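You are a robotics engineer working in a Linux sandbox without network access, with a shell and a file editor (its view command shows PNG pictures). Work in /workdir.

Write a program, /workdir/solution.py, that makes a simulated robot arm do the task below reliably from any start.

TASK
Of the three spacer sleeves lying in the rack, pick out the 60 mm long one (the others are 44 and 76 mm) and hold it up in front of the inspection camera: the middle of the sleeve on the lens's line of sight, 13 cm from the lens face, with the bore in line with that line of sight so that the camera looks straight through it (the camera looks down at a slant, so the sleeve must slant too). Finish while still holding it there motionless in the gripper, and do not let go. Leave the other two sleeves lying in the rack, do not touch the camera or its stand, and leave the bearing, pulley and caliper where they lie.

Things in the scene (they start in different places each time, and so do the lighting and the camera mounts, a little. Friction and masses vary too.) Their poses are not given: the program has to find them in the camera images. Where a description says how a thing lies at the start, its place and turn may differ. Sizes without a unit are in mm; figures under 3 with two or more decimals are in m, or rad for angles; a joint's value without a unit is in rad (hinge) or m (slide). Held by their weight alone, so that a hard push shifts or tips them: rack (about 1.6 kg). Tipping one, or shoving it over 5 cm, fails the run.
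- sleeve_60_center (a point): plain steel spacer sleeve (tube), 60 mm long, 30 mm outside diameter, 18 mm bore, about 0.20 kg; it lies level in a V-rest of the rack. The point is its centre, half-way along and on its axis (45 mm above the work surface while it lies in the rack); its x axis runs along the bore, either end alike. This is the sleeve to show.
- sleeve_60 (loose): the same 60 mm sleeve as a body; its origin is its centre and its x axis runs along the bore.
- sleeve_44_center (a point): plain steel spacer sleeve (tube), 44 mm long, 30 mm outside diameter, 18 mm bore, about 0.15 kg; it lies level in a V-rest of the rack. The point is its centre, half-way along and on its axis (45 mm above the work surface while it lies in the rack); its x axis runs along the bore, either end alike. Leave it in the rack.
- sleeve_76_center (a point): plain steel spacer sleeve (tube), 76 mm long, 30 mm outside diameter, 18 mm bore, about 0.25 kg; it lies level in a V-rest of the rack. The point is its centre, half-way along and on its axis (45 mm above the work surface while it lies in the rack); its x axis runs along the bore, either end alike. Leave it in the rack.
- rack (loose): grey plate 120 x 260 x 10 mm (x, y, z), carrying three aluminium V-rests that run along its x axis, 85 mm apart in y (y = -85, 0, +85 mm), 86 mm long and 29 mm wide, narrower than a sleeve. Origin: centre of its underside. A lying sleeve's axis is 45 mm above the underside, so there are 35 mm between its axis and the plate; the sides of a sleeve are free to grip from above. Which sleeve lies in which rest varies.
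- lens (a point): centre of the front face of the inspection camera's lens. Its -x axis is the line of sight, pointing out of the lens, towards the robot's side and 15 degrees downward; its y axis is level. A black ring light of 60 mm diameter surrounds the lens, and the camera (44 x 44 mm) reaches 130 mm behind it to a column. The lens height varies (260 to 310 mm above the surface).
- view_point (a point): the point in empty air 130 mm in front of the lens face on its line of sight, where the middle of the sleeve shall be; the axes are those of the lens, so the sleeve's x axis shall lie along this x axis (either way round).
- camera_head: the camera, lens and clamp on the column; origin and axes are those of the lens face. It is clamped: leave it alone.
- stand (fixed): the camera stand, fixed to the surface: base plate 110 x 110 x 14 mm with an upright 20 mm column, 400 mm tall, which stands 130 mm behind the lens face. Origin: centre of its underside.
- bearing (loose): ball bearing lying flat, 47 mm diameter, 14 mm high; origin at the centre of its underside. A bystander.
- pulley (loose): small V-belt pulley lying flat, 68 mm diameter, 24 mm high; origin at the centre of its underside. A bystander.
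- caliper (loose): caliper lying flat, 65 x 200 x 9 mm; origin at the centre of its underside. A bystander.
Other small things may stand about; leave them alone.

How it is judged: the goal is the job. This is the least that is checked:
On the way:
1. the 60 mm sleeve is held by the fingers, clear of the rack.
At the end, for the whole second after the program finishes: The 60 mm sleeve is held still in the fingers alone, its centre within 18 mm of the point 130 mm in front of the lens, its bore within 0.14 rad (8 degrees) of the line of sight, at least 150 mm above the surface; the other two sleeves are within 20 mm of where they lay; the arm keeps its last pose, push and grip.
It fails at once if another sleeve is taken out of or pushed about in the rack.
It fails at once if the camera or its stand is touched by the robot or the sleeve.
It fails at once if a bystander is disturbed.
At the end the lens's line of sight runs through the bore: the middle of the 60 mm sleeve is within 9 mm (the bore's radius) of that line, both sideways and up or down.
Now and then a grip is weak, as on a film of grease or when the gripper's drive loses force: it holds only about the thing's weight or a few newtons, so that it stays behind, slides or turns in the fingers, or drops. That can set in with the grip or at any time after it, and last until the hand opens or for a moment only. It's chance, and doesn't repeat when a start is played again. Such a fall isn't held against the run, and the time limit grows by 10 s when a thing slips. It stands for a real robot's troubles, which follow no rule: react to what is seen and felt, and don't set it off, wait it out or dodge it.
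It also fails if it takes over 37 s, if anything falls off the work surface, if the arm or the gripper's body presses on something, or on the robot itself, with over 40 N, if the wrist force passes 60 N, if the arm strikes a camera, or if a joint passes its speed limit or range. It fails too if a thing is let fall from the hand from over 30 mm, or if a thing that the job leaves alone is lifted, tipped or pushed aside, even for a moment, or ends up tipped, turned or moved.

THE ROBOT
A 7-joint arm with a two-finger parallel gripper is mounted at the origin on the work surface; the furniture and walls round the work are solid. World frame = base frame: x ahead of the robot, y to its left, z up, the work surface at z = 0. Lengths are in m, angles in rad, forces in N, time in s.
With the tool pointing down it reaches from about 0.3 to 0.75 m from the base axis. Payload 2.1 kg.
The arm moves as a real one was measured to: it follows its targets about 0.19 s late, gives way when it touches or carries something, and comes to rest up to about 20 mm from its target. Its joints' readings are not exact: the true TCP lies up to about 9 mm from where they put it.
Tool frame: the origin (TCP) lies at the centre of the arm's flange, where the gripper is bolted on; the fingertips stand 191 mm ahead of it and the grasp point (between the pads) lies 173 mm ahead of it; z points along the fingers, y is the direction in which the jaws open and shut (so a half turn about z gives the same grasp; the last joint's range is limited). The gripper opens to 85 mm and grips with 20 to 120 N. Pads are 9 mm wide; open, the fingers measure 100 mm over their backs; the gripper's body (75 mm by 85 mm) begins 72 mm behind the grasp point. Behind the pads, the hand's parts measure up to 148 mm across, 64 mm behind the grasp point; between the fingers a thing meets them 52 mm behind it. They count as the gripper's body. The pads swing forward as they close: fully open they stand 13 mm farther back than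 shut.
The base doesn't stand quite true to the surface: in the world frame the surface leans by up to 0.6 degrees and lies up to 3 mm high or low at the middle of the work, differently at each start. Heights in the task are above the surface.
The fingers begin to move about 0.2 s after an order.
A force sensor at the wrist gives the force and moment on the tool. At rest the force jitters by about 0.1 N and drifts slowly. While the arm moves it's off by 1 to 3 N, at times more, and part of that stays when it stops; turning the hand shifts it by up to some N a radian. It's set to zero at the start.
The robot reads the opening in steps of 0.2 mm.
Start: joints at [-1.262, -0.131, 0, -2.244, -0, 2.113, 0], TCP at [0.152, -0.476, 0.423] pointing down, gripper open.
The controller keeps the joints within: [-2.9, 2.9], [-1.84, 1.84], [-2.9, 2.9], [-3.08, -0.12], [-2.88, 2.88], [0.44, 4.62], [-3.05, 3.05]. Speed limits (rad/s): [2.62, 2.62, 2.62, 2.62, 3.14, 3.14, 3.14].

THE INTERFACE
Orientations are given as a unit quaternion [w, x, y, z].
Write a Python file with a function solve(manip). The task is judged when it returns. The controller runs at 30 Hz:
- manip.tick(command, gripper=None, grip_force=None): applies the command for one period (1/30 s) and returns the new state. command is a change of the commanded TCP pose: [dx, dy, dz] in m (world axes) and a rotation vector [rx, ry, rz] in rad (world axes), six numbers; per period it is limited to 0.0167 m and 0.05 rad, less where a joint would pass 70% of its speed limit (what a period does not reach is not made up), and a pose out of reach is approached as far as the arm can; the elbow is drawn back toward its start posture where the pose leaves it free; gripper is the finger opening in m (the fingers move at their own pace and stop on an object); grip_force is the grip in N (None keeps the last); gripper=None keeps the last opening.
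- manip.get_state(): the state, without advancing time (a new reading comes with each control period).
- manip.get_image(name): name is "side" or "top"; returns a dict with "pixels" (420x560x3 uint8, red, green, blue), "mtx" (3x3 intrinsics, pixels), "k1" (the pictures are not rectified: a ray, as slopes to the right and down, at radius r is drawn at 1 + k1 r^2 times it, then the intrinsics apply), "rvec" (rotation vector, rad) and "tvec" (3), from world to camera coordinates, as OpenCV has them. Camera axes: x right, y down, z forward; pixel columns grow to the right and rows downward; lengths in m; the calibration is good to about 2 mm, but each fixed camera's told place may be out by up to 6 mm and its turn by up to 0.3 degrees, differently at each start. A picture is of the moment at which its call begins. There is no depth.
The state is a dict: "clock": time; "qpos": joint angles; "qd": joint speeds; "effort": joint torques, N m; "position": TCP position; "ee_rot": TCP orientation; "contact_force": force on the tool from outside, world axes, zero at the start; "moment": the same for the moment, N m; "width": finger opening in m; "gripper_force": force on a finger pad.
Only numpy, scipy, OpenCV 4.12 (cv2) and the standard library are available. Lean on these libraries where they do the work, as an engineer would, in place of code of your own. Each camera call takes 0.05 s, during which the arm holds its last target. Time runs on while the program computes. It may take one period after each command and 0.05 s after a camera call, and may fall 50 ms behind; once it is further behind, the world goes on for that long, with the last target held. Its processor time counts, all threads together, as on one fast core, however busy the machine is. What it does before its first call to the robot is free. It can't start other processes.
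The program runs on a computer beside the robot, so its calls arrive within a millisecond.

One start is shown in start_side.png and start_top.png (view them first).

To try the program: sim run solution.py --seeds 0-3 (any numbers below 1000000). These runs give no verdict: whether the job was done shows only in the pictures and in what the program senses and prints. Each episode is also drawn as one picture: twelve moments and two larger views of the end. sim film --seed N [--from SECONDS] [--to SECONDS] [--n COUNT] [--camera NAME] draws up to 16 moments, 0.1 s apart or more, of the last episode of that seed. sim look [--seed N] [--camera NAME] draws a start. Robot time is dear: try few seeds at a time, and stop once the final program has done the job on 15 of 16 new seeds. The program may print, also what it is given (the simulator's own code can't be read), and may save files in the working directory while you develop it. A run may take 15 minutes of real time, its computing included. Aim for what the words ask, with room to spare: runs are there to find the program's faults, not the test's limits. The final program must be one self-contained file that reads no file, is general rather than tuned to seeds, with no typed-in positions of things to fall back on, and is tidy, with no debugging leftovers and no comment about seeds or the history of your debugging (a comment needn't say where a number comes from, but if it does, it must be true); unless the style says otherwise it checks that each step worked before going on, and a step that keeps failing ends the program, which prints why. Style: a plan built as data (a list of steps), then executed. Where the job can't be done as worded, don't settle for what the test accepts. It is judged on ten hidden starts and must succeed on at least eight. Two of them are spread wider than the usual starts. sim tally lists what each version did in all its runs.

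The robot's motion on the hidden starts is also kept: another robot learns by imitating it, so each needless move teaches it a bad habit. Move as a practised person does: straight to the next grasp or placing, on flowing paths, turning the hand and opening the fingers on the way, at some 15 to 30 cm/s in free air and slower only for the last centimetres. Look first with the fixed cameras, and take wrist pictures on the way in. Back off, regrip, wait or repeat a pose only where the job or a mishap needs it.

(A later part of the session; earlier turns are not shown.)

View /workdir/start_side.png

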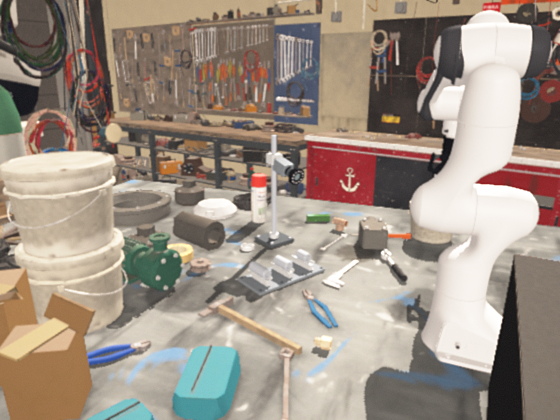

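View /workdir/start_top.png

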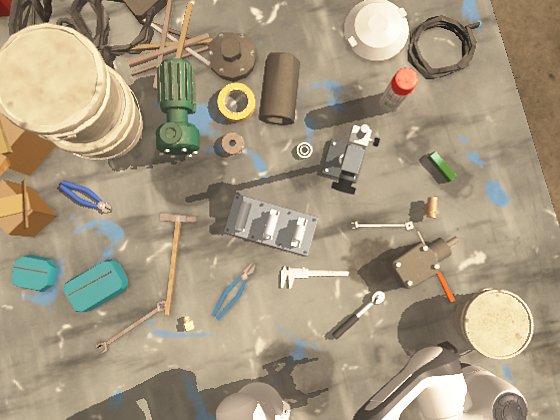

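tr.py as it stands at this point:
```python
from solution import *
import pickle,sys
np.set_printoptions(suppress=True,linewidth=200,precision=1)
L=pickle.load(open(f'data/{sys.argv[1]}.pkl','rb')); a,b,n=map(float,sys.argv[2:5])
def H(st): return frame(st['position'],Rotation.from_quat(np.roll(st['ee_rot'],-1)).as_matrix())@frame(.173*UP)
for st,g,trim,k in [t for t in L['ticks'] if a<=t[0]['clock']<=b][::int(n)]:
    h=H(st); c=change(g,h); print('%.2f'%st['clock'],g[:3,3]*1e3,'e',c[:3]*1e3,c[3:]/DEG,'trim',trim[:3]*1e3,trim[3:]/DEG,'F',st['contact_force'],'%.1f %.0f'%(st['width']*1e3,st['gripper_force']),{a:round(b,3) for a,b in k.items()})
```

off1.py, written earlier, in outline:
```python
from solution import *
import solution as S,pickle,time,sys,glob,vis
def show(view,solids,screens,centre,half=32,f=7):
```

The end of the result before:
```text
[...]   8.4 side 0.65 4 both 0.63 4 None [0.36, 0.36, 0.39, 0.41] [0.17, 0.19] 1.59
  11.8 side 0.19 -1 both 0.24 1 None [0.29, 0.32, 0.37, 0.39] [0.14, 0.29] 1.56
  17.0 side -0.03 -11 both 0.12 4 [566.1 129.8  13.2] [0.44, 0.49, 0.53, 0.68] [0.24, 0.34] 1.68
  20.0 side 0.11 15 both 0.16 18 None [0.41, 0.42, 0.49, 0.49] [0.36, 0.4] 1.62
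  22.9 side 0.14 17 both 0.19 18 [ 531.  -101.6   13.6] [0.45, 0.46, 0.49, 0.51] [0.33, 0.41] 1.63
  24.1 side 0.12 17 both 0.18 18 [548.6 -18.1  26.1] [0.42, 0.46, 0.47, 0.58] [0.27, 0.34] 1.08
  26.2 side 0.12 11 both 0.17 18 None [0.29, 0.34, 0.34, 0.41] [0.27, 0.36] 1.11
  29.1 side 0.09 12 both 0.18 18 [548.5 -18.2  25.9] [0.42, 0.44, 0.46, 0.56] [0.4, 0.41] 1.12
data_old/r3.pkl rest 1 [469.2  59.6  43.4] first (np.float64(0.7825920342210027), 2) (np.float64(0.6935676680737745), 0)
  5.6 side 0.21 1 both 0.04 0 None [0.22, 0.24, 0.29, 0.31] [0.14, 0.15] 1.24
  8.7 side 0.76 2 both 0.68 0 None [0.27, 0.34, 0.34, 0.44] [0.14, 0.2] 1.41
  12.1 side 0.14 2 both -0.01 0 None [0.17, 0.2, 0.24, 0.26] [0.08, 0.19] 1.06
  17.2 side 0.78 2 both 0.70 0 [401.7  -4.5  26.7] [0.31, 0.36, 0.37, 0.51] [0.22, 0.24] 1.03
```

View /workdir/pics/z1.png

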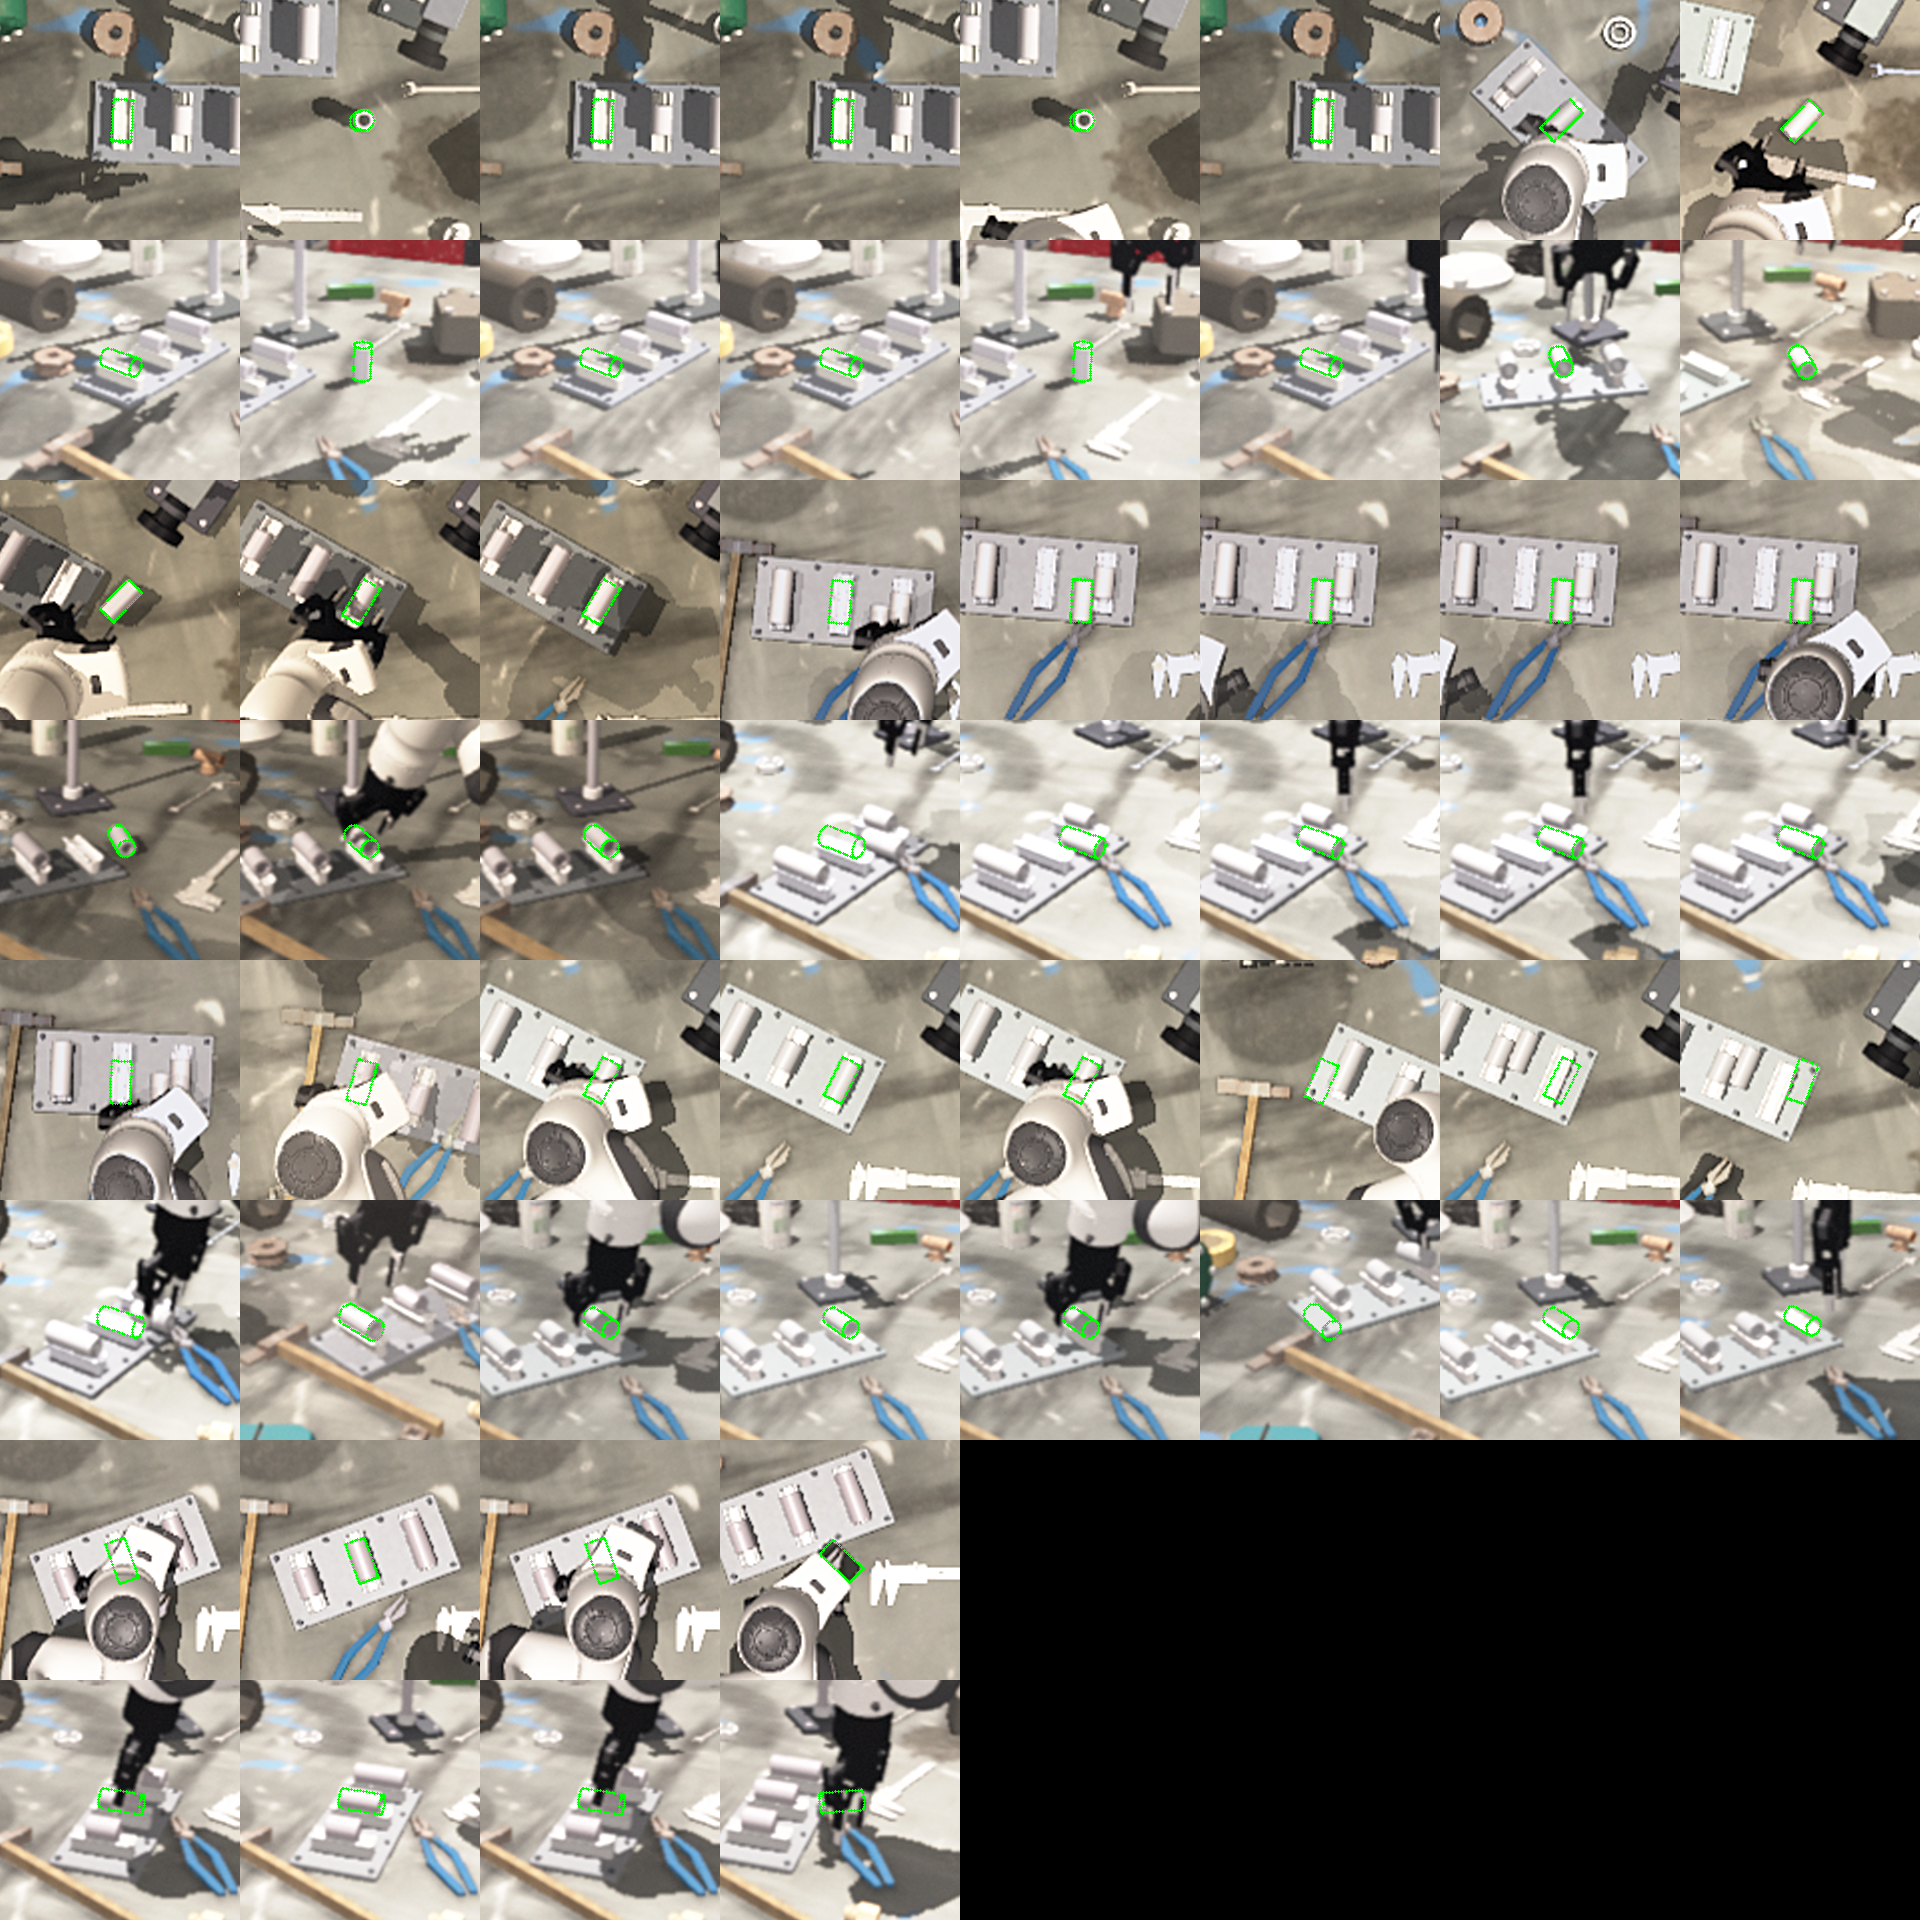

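```bash
cd /workdir; export OMP_NUM_THREADS=1; python tr.py d21 8.3 9.4 2 | cut -c1-160; cat > off8.py <<'E'
from off1 import *
from multiprocessing import Pool
allf=[]
def ref2(self,*a): old(self,*a); allf.append(self); return self
TRUE={'d20':(478,-227),'d22':(444,-190),'d23':(512,-113),'d24':(433.6,22),'r0':(548.6,-18)}
def work(f):
    Fit.refine=ref2; out=[]
    L=pickle.load(open(f,'rb')); sh=L['shots']; sc=fit_scene(View(sh[0][1]),View(sh[1][1])); k,sl=pick_out(sc)
    for i in range(2,len(sh),2):
        if any(h[0]==i+2 for h in L["held"]): continue
        vs=[View(sh[i+j][1],sc.views[j]) for j in (0,1)]; st=sh[i][2]; hand=frame(st["position"],Rotation.from_quat(np.roll(st["ee_rot"],-1)).as_matrix())@frame(.173*UP)
        allf.clear(); spot_fallen(vs,sc,k,hand)
        for ft in allf:
            if ft.support<.38: continue
            p=ft.value; P=frame(p[:3],rot(p[3]*UP)@rot(p[4]*Y)); fe=[]
            if min(np.linalg.norm(rest_pose(sc.rack,j)[:3,3]-p[:3]) for j in range(3))<.022: continue
            for v in vs:
                eye=apply(np.linalg.inv(P),v.eye); x,a=np.meshgrid(np.arange(-24,25,4),np.linspace(-50,50,7)*DEG+np.arctan2(eye[2],eye[1]),indexing='ij')
                px=v.project(apply(P,np.dstack([x,15*np.cos(a),15*np.sin(a)])*MM))
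                c=sample(v.image,px); n=np.abs(sample(v.novel,px)).max(2)
                fe+=[(n>12).mean(),np.median(c.min(2))/100,np.median(np.abs(c-np.median(c,0)).max(2))/10]
            T=TRUE.get(f.split('/')[1][:-4],(0,0))
            out.append((np.hypot(*(p[:2]*1e3-T))<6,f,'%.1f'%st['clock'],'up' if p[4]>1 else 'ly',(p[:3]*1e3).round(),'%.2f'%ft.support,' '.join('%.2f'%x for x in fe),bool(behind_arm(vs[1],p[:3],hand))))
    return out
for o in sorted(sum(Pool(4).map(work,sys.argv[1:]),[]),key=lambda o:o[0]): print(*o)
E
python off8.py data/d2[0-5].pkl data_old/r[0-3].pkl
```

```text
8.30 [624.1 -51.   48.9] e [ 0.  -0.8  1.1] [-0.1  0.1 -0. ] trim [7.7 1.4 1.5] [ 0.5 -0.7 -1.2] F [ 0.1  0.4 -0. ] 42.3 0 {'gripper': np.float64(0.03), 'grip_f
8.37 [624.1 -51.   48.9] e [ 0.  -0.7  1. ] [-0.1  0.1 -0.1] trim [7.7 1.4 1.5] [ 0.5 -0.7 -1.2] F [ 0.   0.3 -0.2] 38.4 0 {'gripper': np.float64(0.026), 'grip_
8.43 [624.1 -51.   48.9] e [ 0.2 -0.6  1.1] [-0.1  0.  -0.1] trim [7.7 1.4 1.5] [ 0.5 -0.7 -1.2] F [1.  1.5 0.3] 34.3 1 {'gripper': np.float64(0.022), 'grip_for
8.50 [624.1 -51.   48.9] e [1.6 0.8 2. ] [-0.  -0.2 -0.1] trim [7.7 1.4 1.5] [ 0.5 -0.7 -1.2] F [-0.9 -2.5  0.9] 30.4 4 {'gripper': np.float64(0.018), 'grip_for
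8.57 [624.1 -51.   48.9] e [1.6 0.4 2.2] [-0.  -0.2 -0.1] trim [7.7 1.4 1.5] [ 0.5 -0.7 -1.2] F [-2.3  1.4  4.9] 28.7 25 {'gripper': 0.0}
8.63 [623.7 -50.9  50.6] e [2.1 0.4 0.5] [-0.  -0.2 -0.2] trim [6.8 1.2 0.9] [ 0.4 -0.6 -0.9] F [-2.6  1.   3.9] 28.7 25 {'grip_force': 25}
8.70 [623.1 -50.8  53.2] e [ 2.6  0.3 -2.2] [-0.  -0.2 -0.2] trim [6.5 1.1 0.4] [ 0.4 -0.5 -0.9] F [-2.5  0.7  4.6] 28.7 25 {'grip_force': 25}
8.77 [622.3 -50.7  56.6] e [ 3.5  0.2 -5.5] [-0.  -0.2 -0.2] trim [6.1 1.  0.3] [ 0.4 -0.5 -0.9] F [-2.4  0.8  4.3] 28.7 25 {'grip_force': 25}
8.83 [621.2 -50.6  60.8] e [ 4.5  0.  -9.8] [-0.  -0.2 -0.2] trim [5.5 1.  0.7] [ 0.4 -0.4 -0.8] F [-2.   0.6  2.5] 28.7 24 {'grip_force': 25}
8.90 [620.  -50.4  66. ] e [  5.8  -0.1 -14.7] [ 0.  -0.2 -0.3] trim [4.7 0.9 1.8] [ 0.4 -0.4 -0.7] F [-2.2  0.6  0.5] 28.7 25 {'grip_force': 25}
8.97 [618.6 -50.2  71.9] e [  7.3  -0.4 -20.5] [ 0.  -0.2 -0.3] trim [3.6 0.9 3.6] [ 0.4 -0.3 -0.6] F [-2.   0.3 -2.4] 28.5 25 {'grip_force': 25}
9.03 [617.  -50.   78.7] e [  8.8  -0.7 -27. ] [ 0.1 -0.2 -0.4] trim [2.3 0.9 6.2] [ 0.3 -0.3 -0.5] F [ 0.3  0.1 -6.5] 28.5 25 {'grip_force': 25}
9.10 [615.2 -49.7  86.4] e [ 10.3  -1.4 -33.8] [ 0.2 -0.1 -0.6] trim [1.  1.  9.4] [ 0.3 -0.2 -0.4] F [-0.8 -1.1 -5.4] 28.4 25 {'grip_force': 25}
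9.17 [613.1 -49.5  94.9] e [ 12.2  -2.3 -38.2] [ 0.3  0.  -0.9] trim [-0.4  1.4 12.5] [ 0.3 -0.2 -0.3] F [ 0.   0.3 -4.9] 28.4 25 {'grip_force': 25}
9.23 [610.2 -50.2 104. ] e [ 14.7  -2.3 -39.6] [ 0.5  0.2 -1.4] trim [-1.8  1.9 14.3] [ 0.3 -0.2 -0.1] F [ 0.1  1.6 -4.2] 26.4 74 {'grip_force': 70}
9.30 [605.8 -52.6 113.3] e [ 19.3   0.2 -37.1] [ 0.9  0.1 -1.8] trim [-3.5  2.2 14.4] [ 0.2 -0.1  0. ] F [ 0.9 -0.  -2. ] 26.4 74 {'grip_force': 70}
9.37 [600.3 -56.4 122.5] e [ 23.9   4.4 -32.6] [ 1.3  0.1 -2.3] trim [-5.2  2.2 13.1] [ 0.2 -0.   0.2] F [ 0.1  1.3 -2.7] 26.4 74 {'grip_force': 70}
False data/d20.pkl 7.8 ly [513. 246.  35.] 0.39 1.00 0.56 0.76 0.12 1.54 1.10 False
False data/d20.pkl 10.4 ly [ 493. -191.   12.] 0.39 1.00 0.56 0.49 0.59 1.53 1.43 False
False data/d20.pkl 10.4 ly [273. -71.   7.] 0.47 0.99 0.77 0.23 0.97 1.21 0.45 False
False data/d20.pkl 19.5 ly [ 493. -190.   19.] 0.39 1.00 0.53 0.43 0.90 0.77 3.40 True
False data/d20.pkl 19.5 up [ 486. -199.   32.] 0.41 0.68 0.67 0.20 0.89 1.06 0.44 True
False data/d22.pkl 7.2 ly [366. -77.  25.] 0.42 0.69 1.35 5.79 0.71 1.93 2.11 False
False data/d22.pkl 7.2 ly [367. -79.  48.] 0.44 0.77 1.35 4.64 1.00 1.29 1.39 False
False data/d23.pkl 7.4 ly [536. -26.  13.] 0.42 0.96 2.39 0.76 0.24 2.01 0.58 False
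False data/d23.pkl 32.6 ly [ 341. -312.    7.] 0.39 0.98 1.25 0.78 0.88 0.54 1.05 False
False data/d24.pkl 12.7 ly [286. 104.  29.] 0.44 0.44 0.68 0.95 0.68 1.46 1.81 False
False data/d24.pkl 13.9 ly [428.  46.  41.] 0.39 0.22 1.91 0.64 0.92 2.40 0.60 False
False data/d24.pkl 18.7 ly [478.  -9.  13.] 0.46 0.40 2.25 0.61 0.92 1.99 3.78 True
False data/d24.pkl 18.7 ly [478.  -9.  24.] 0.42 0.42 2.24 0.60 0.84 1.86 5.54 True
False data/d24.pkl 18.7 up [460.  43.  35.] 0.46 0.73 1.71 0.88 0.81 2.53 1.53 False
False data/d25.pkl 6.6 up [392.  17.  29.] 0.46 0.78 1.98 0.25 0.42 1.73 1.74 False
False data_old/r0.pkl 8.4 ly [ 297. -353.   22.] 0.41 1.00 0.99 2.58 0.31 1.76 0.42 False
False data_old/r0.pkl 8.4 ly [ 283. -371.   23.] 0.39 1.00 0.77 1.55 0.29 1.81 0.58 False
False data_old/r0.pkl 11.8 ly [ 477. -159.   24.] 0.39 1.00 0.59 1.27 0.07 1.49 1.53 False
False data_old/r0.pkl 17.0 ly [565. -35.  30.] 0.42 0.71 2.15 1.69 0.54 1.63 1.22 False
False data_old/r0.pkl 17.0 ly [565. -34.  39.] 0.39 0.74 2.16 2.27 0.59 1.60 0.61 False
False data_old/r0.pkl 17.0 ly [568.  -3.  12.] 0.44 0.80 2.16 2.55 0.90 1.76 1.00 False
False data_old/r0.pkl 17.0 ly [568.  -4.  30.] 0.49 0.70 2.18 2.27 0.88 2.29 0.44 False
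False data_old/r0.pkl 17.0 ly [567.  -4.  39.] 0.53 0.75 2.17 2.09 0.59 2.02 0.36 False
False data_old/r0.pkl 17.0 ly [566. 130.  13.] 0.68 0.66 2.29 0.25 0.37 2.31 0.12 False
False data_old/r0.pkl 17.0 ly [565. 128.  27.] 0.39 0.65 2.29 0.28 0.37 2.29 0.16 False
False data_old/r0.pkl 20.0 ly [ 531. -102.   12.] 0.39 0.69 2.14 0.31 0.96 2.54 0.08 False
False data_old/r0.pkl 20.0 ly [477. -80.  41.] 0.42 0.76 2.18 0.38 0.66 1.82 0.57 False
False data_old/r0.pkl 20.0 up [602.  69.  28.] 0.40 0.98 2.23 0.64 0.78 2.26 2.64 False
False data_old/r0.pkl 22.9 ly [ 531. -102.   14.] 0.51 0.66 2.16 0.38 0.97 2.53 0.14 False
False data_old/r0.pkl 22.9 ly [348.  62.  16.] 0.45 0.64 0.75 0.63 0.40 0.93 4.00 False
False data_old/r0.pkl 22.9 up [414.  35.  28.] 0.41 0.86 0.97 0.79 0.45 1.46 1.40 False
False data_old/r0.pkl 24.1 ly [414.  29.  26.] 0.47 0.85 0.72 1.46 0.16 1.52 0.50 False
False data_old/r0.pkl 26.2 ly [ 531. -102.   12.] 0.41 0.69 2.16 0.28 0.99 2.54 0.07 False
False data_old/r0.pkl 29.1 ly [ 531. -102.   13.] 0.39 0.69 2.13 0.35 0.98 2.53 0.13 False
False data_old/r0.pkl 29.1 ly [ 530. -101.   14.] 0.41 0.69 2.14 0.41 0.97 2.53 0.17 False
False data_old/r0.pkl 29.1 ly [476. -80.  13.] 0.41 0.76 2.18 0.33 0.90 2.11 2.00 True
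False data_old/r0.pkl 29.1 ly [476. -80.  28.] 0.39 0.76 2.18 0.35 0.87 1.67 0.57 True
False data_old/r0.pkl 29.1 ly [477. -80.  41.] 0.46 0.78 2.18 0.38 0.81 1.63 0.84 True
False data_old/r0.pkl 29.1 ly [561. -68.  20.] 0.39 0.59 2.17 0.87 0.76 2.13 3.13 False
False data_old/r0.pkl 29.1 up [601.  68.  28.] 0.40 0.98 2.24 0.49 0.88 2.08 3.20 False
False data_old/r0.pkl 29.1 up [468. -77.  30.] 0.41 0.57 2.06 0.01 0.89 1.62 2.90 True
False data_old/r1.pkl 14.5 ly [301. -57.  14.] 0.41 0.99 0.76 0.18 0.84 1.61 2.08 False
False data_old/r2.pkl 5.6 ly [565. -48.  10.] 0.41 1.00 0.86 1.21 0.98 0.60 0.67 False
False data_old/r2.pkl 5.6 ly [ 634. -102.   24.] 0.45 0.90 1.04 1.24 0.91 1.15 0.54 False
False data_old/r2.pkl 5.6 ly [633. -27.  20.] 0.39 0.70 1.02 1.12 0.86 1.13 0.85 False
False data_old/r2.pkl 5.6 ly [588. -23.  17.] 0.46 0.93 1.03 2.70 0.91 0.76 1.75 False
False data_old/r2.pkl 5.6 ly [586. -24.  40.] 0.51 0.95 1.03 2.71 0.91 0.79 1.16 False
False data_old/r2.pkl 12.0 ly [671. -31.  17.] 0.44 0.92 1.04 1.67 1.00 1.09 1.27 True
False data_old/r2.pkl 12.0 ly [668. -33.  43.] 0.53 0.92 1.07 1.59 0.65 1.10 1.15 True
False data_old/r2.pkl 12.0 ly [ 596. -123.   10.] 0.49 0.89 1.04 0.51 0.78 0.75 0.57 False
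False data_old/r2.pkl 12.0 up [682. -47.  28.] 0.47 0.68 0.99 0.16 0.91 1.14 0.91 True
False data_old/r3.pkl 8.7 ly [ 387. -157.    9.] 0.44 0.99 1.17 0.31 0.73 1.47 0.42 False
False data_old/r3.pkl 17.2 ly [402.  -5.  27.] 0.51 0.88 0.56 1.68 0.88 0.41 3.32 True
True data/d20.pkl 10.4 up [ 478. -227.   33.] 0.56 0.99 0.93 0.74 0.87 1.90 0.15 False
True data/d20.pkl 13.3 up [ 478. -228.   33.] 0.49 0.99 0.91 0.77 0.89 1.88 0.16 True
True data/d20.pkl 14.4 up [ 478. -227.   33.] 0.44 1.00 0.89 0.66 0.87 1.89 0.15 False
True data/d20.pkl 16.6 up [ 478. -227.   34.] 0.54 1.00 0.93 0.72 0.88 1.91 0.16 False
True data/d22.pkl 7.2 ly [ 444. -190.   17.] 0.69 0.99 2.30 0.41 0.98 2.47 0.35 False
True data/d22.pkl 7.2 ly [ 444. -190.   18.] 0.67 1.00 2.31 0.42 0.97 2.47 0.38 False
True data/d23.pkl 7.4 ly [ 512. -114.   16.] 0.76 0.96 2.17 0.17 1.00 1.86 0.19 False
True data/d23.pkl 7.4 ly [ 512. -113.   17.] 0.78 0.96 2.16 0.16 1.00 1.86 0.21 False
True data/d24.pkl 9.6 ly [434.  22.  27.] 0.53 0.93 2.23 0.40 1.00 2.53 0.06 False
True data/d24.pkl 12.7 ly [434.  22.  27.] 0.53 0.93 2.23 0.45 1.00 2.52 0.08 False
True data/d24.pkl 13.9 ly [434.  22.  27.] 0.56 0.90 2.24 0.40 1.00 2.52 0.07 False
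True data/d24.pkl 16.2 ly [434.  23.  21.] 0.41 0.84 2.10 0.51 0.95 2.13 0.21 False
True data/d24.pkl 16.2 ly [434.  22.  27.] 0.61 0.86 2.10 0.46 1.00 2.52 0.12 False
True data_old/r0.pkl 20.0 ly [549. -18.  12.] 0.41 0.92 2.20 1.21 0.88 1.97 1.49 False
True data_old/r0.pkl 20.0 ly [548. -18.  26.] 0.49 0.92 2.19 1.15 0.71 2.36 2.25 False
True data_old/r0.pkl 20.0 ly [548. -18.  38.] 0.49 0.93 2.19 1.06 0.73 2.05 0.71 False
True data_old/r0.pkl 22.9 ly [549. -18.  12.] 0.46 0.95 2.22 1.22 0.88 1.86 1.85 False
True data_old/r0.pkl 22.9 ly [549. -18.  26.] 0.49 0.92 2.22 1.02 0.75 2.25 2.28 False
True data_old/r0.pkl 22.9 ly [548. -19.  38.] 0.41 0.95 2.21 1.01 0.78 1.84 0.83 False
True data_old/r0.pkl 24.1 ly [549. -18.  12.] 0.42 0.91 2.22 1.10 0.89 1.88 2.02 False
True data_old/r0.pkl 24.1 ly [549. -18.  26.] 0.58 0.91 2.22 1.14 0.70 2.26 2.41 False
True data_old/r0.pkl 24.1 ly [548. -19.  38.] 0.46 0.96 2.22 1.08 0.78 1.85 0.81 False
True data_old/r0.pkl 29.1 ly [549. -18.  13.] 0.42 0.91 2.20 1.18 0.89 1.84 2.15 False
True data_old/r0.pkl 29.1 ly [549. -18.  26.] 0.56 0.95 2.19 1.13 0.75 2.25 2.42 False
True data_old/r0.pkl 29.1 ly [548. -19.  38.] 0.44 0.96 2.18 1.06 0.79 1.86 0.83 False
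```

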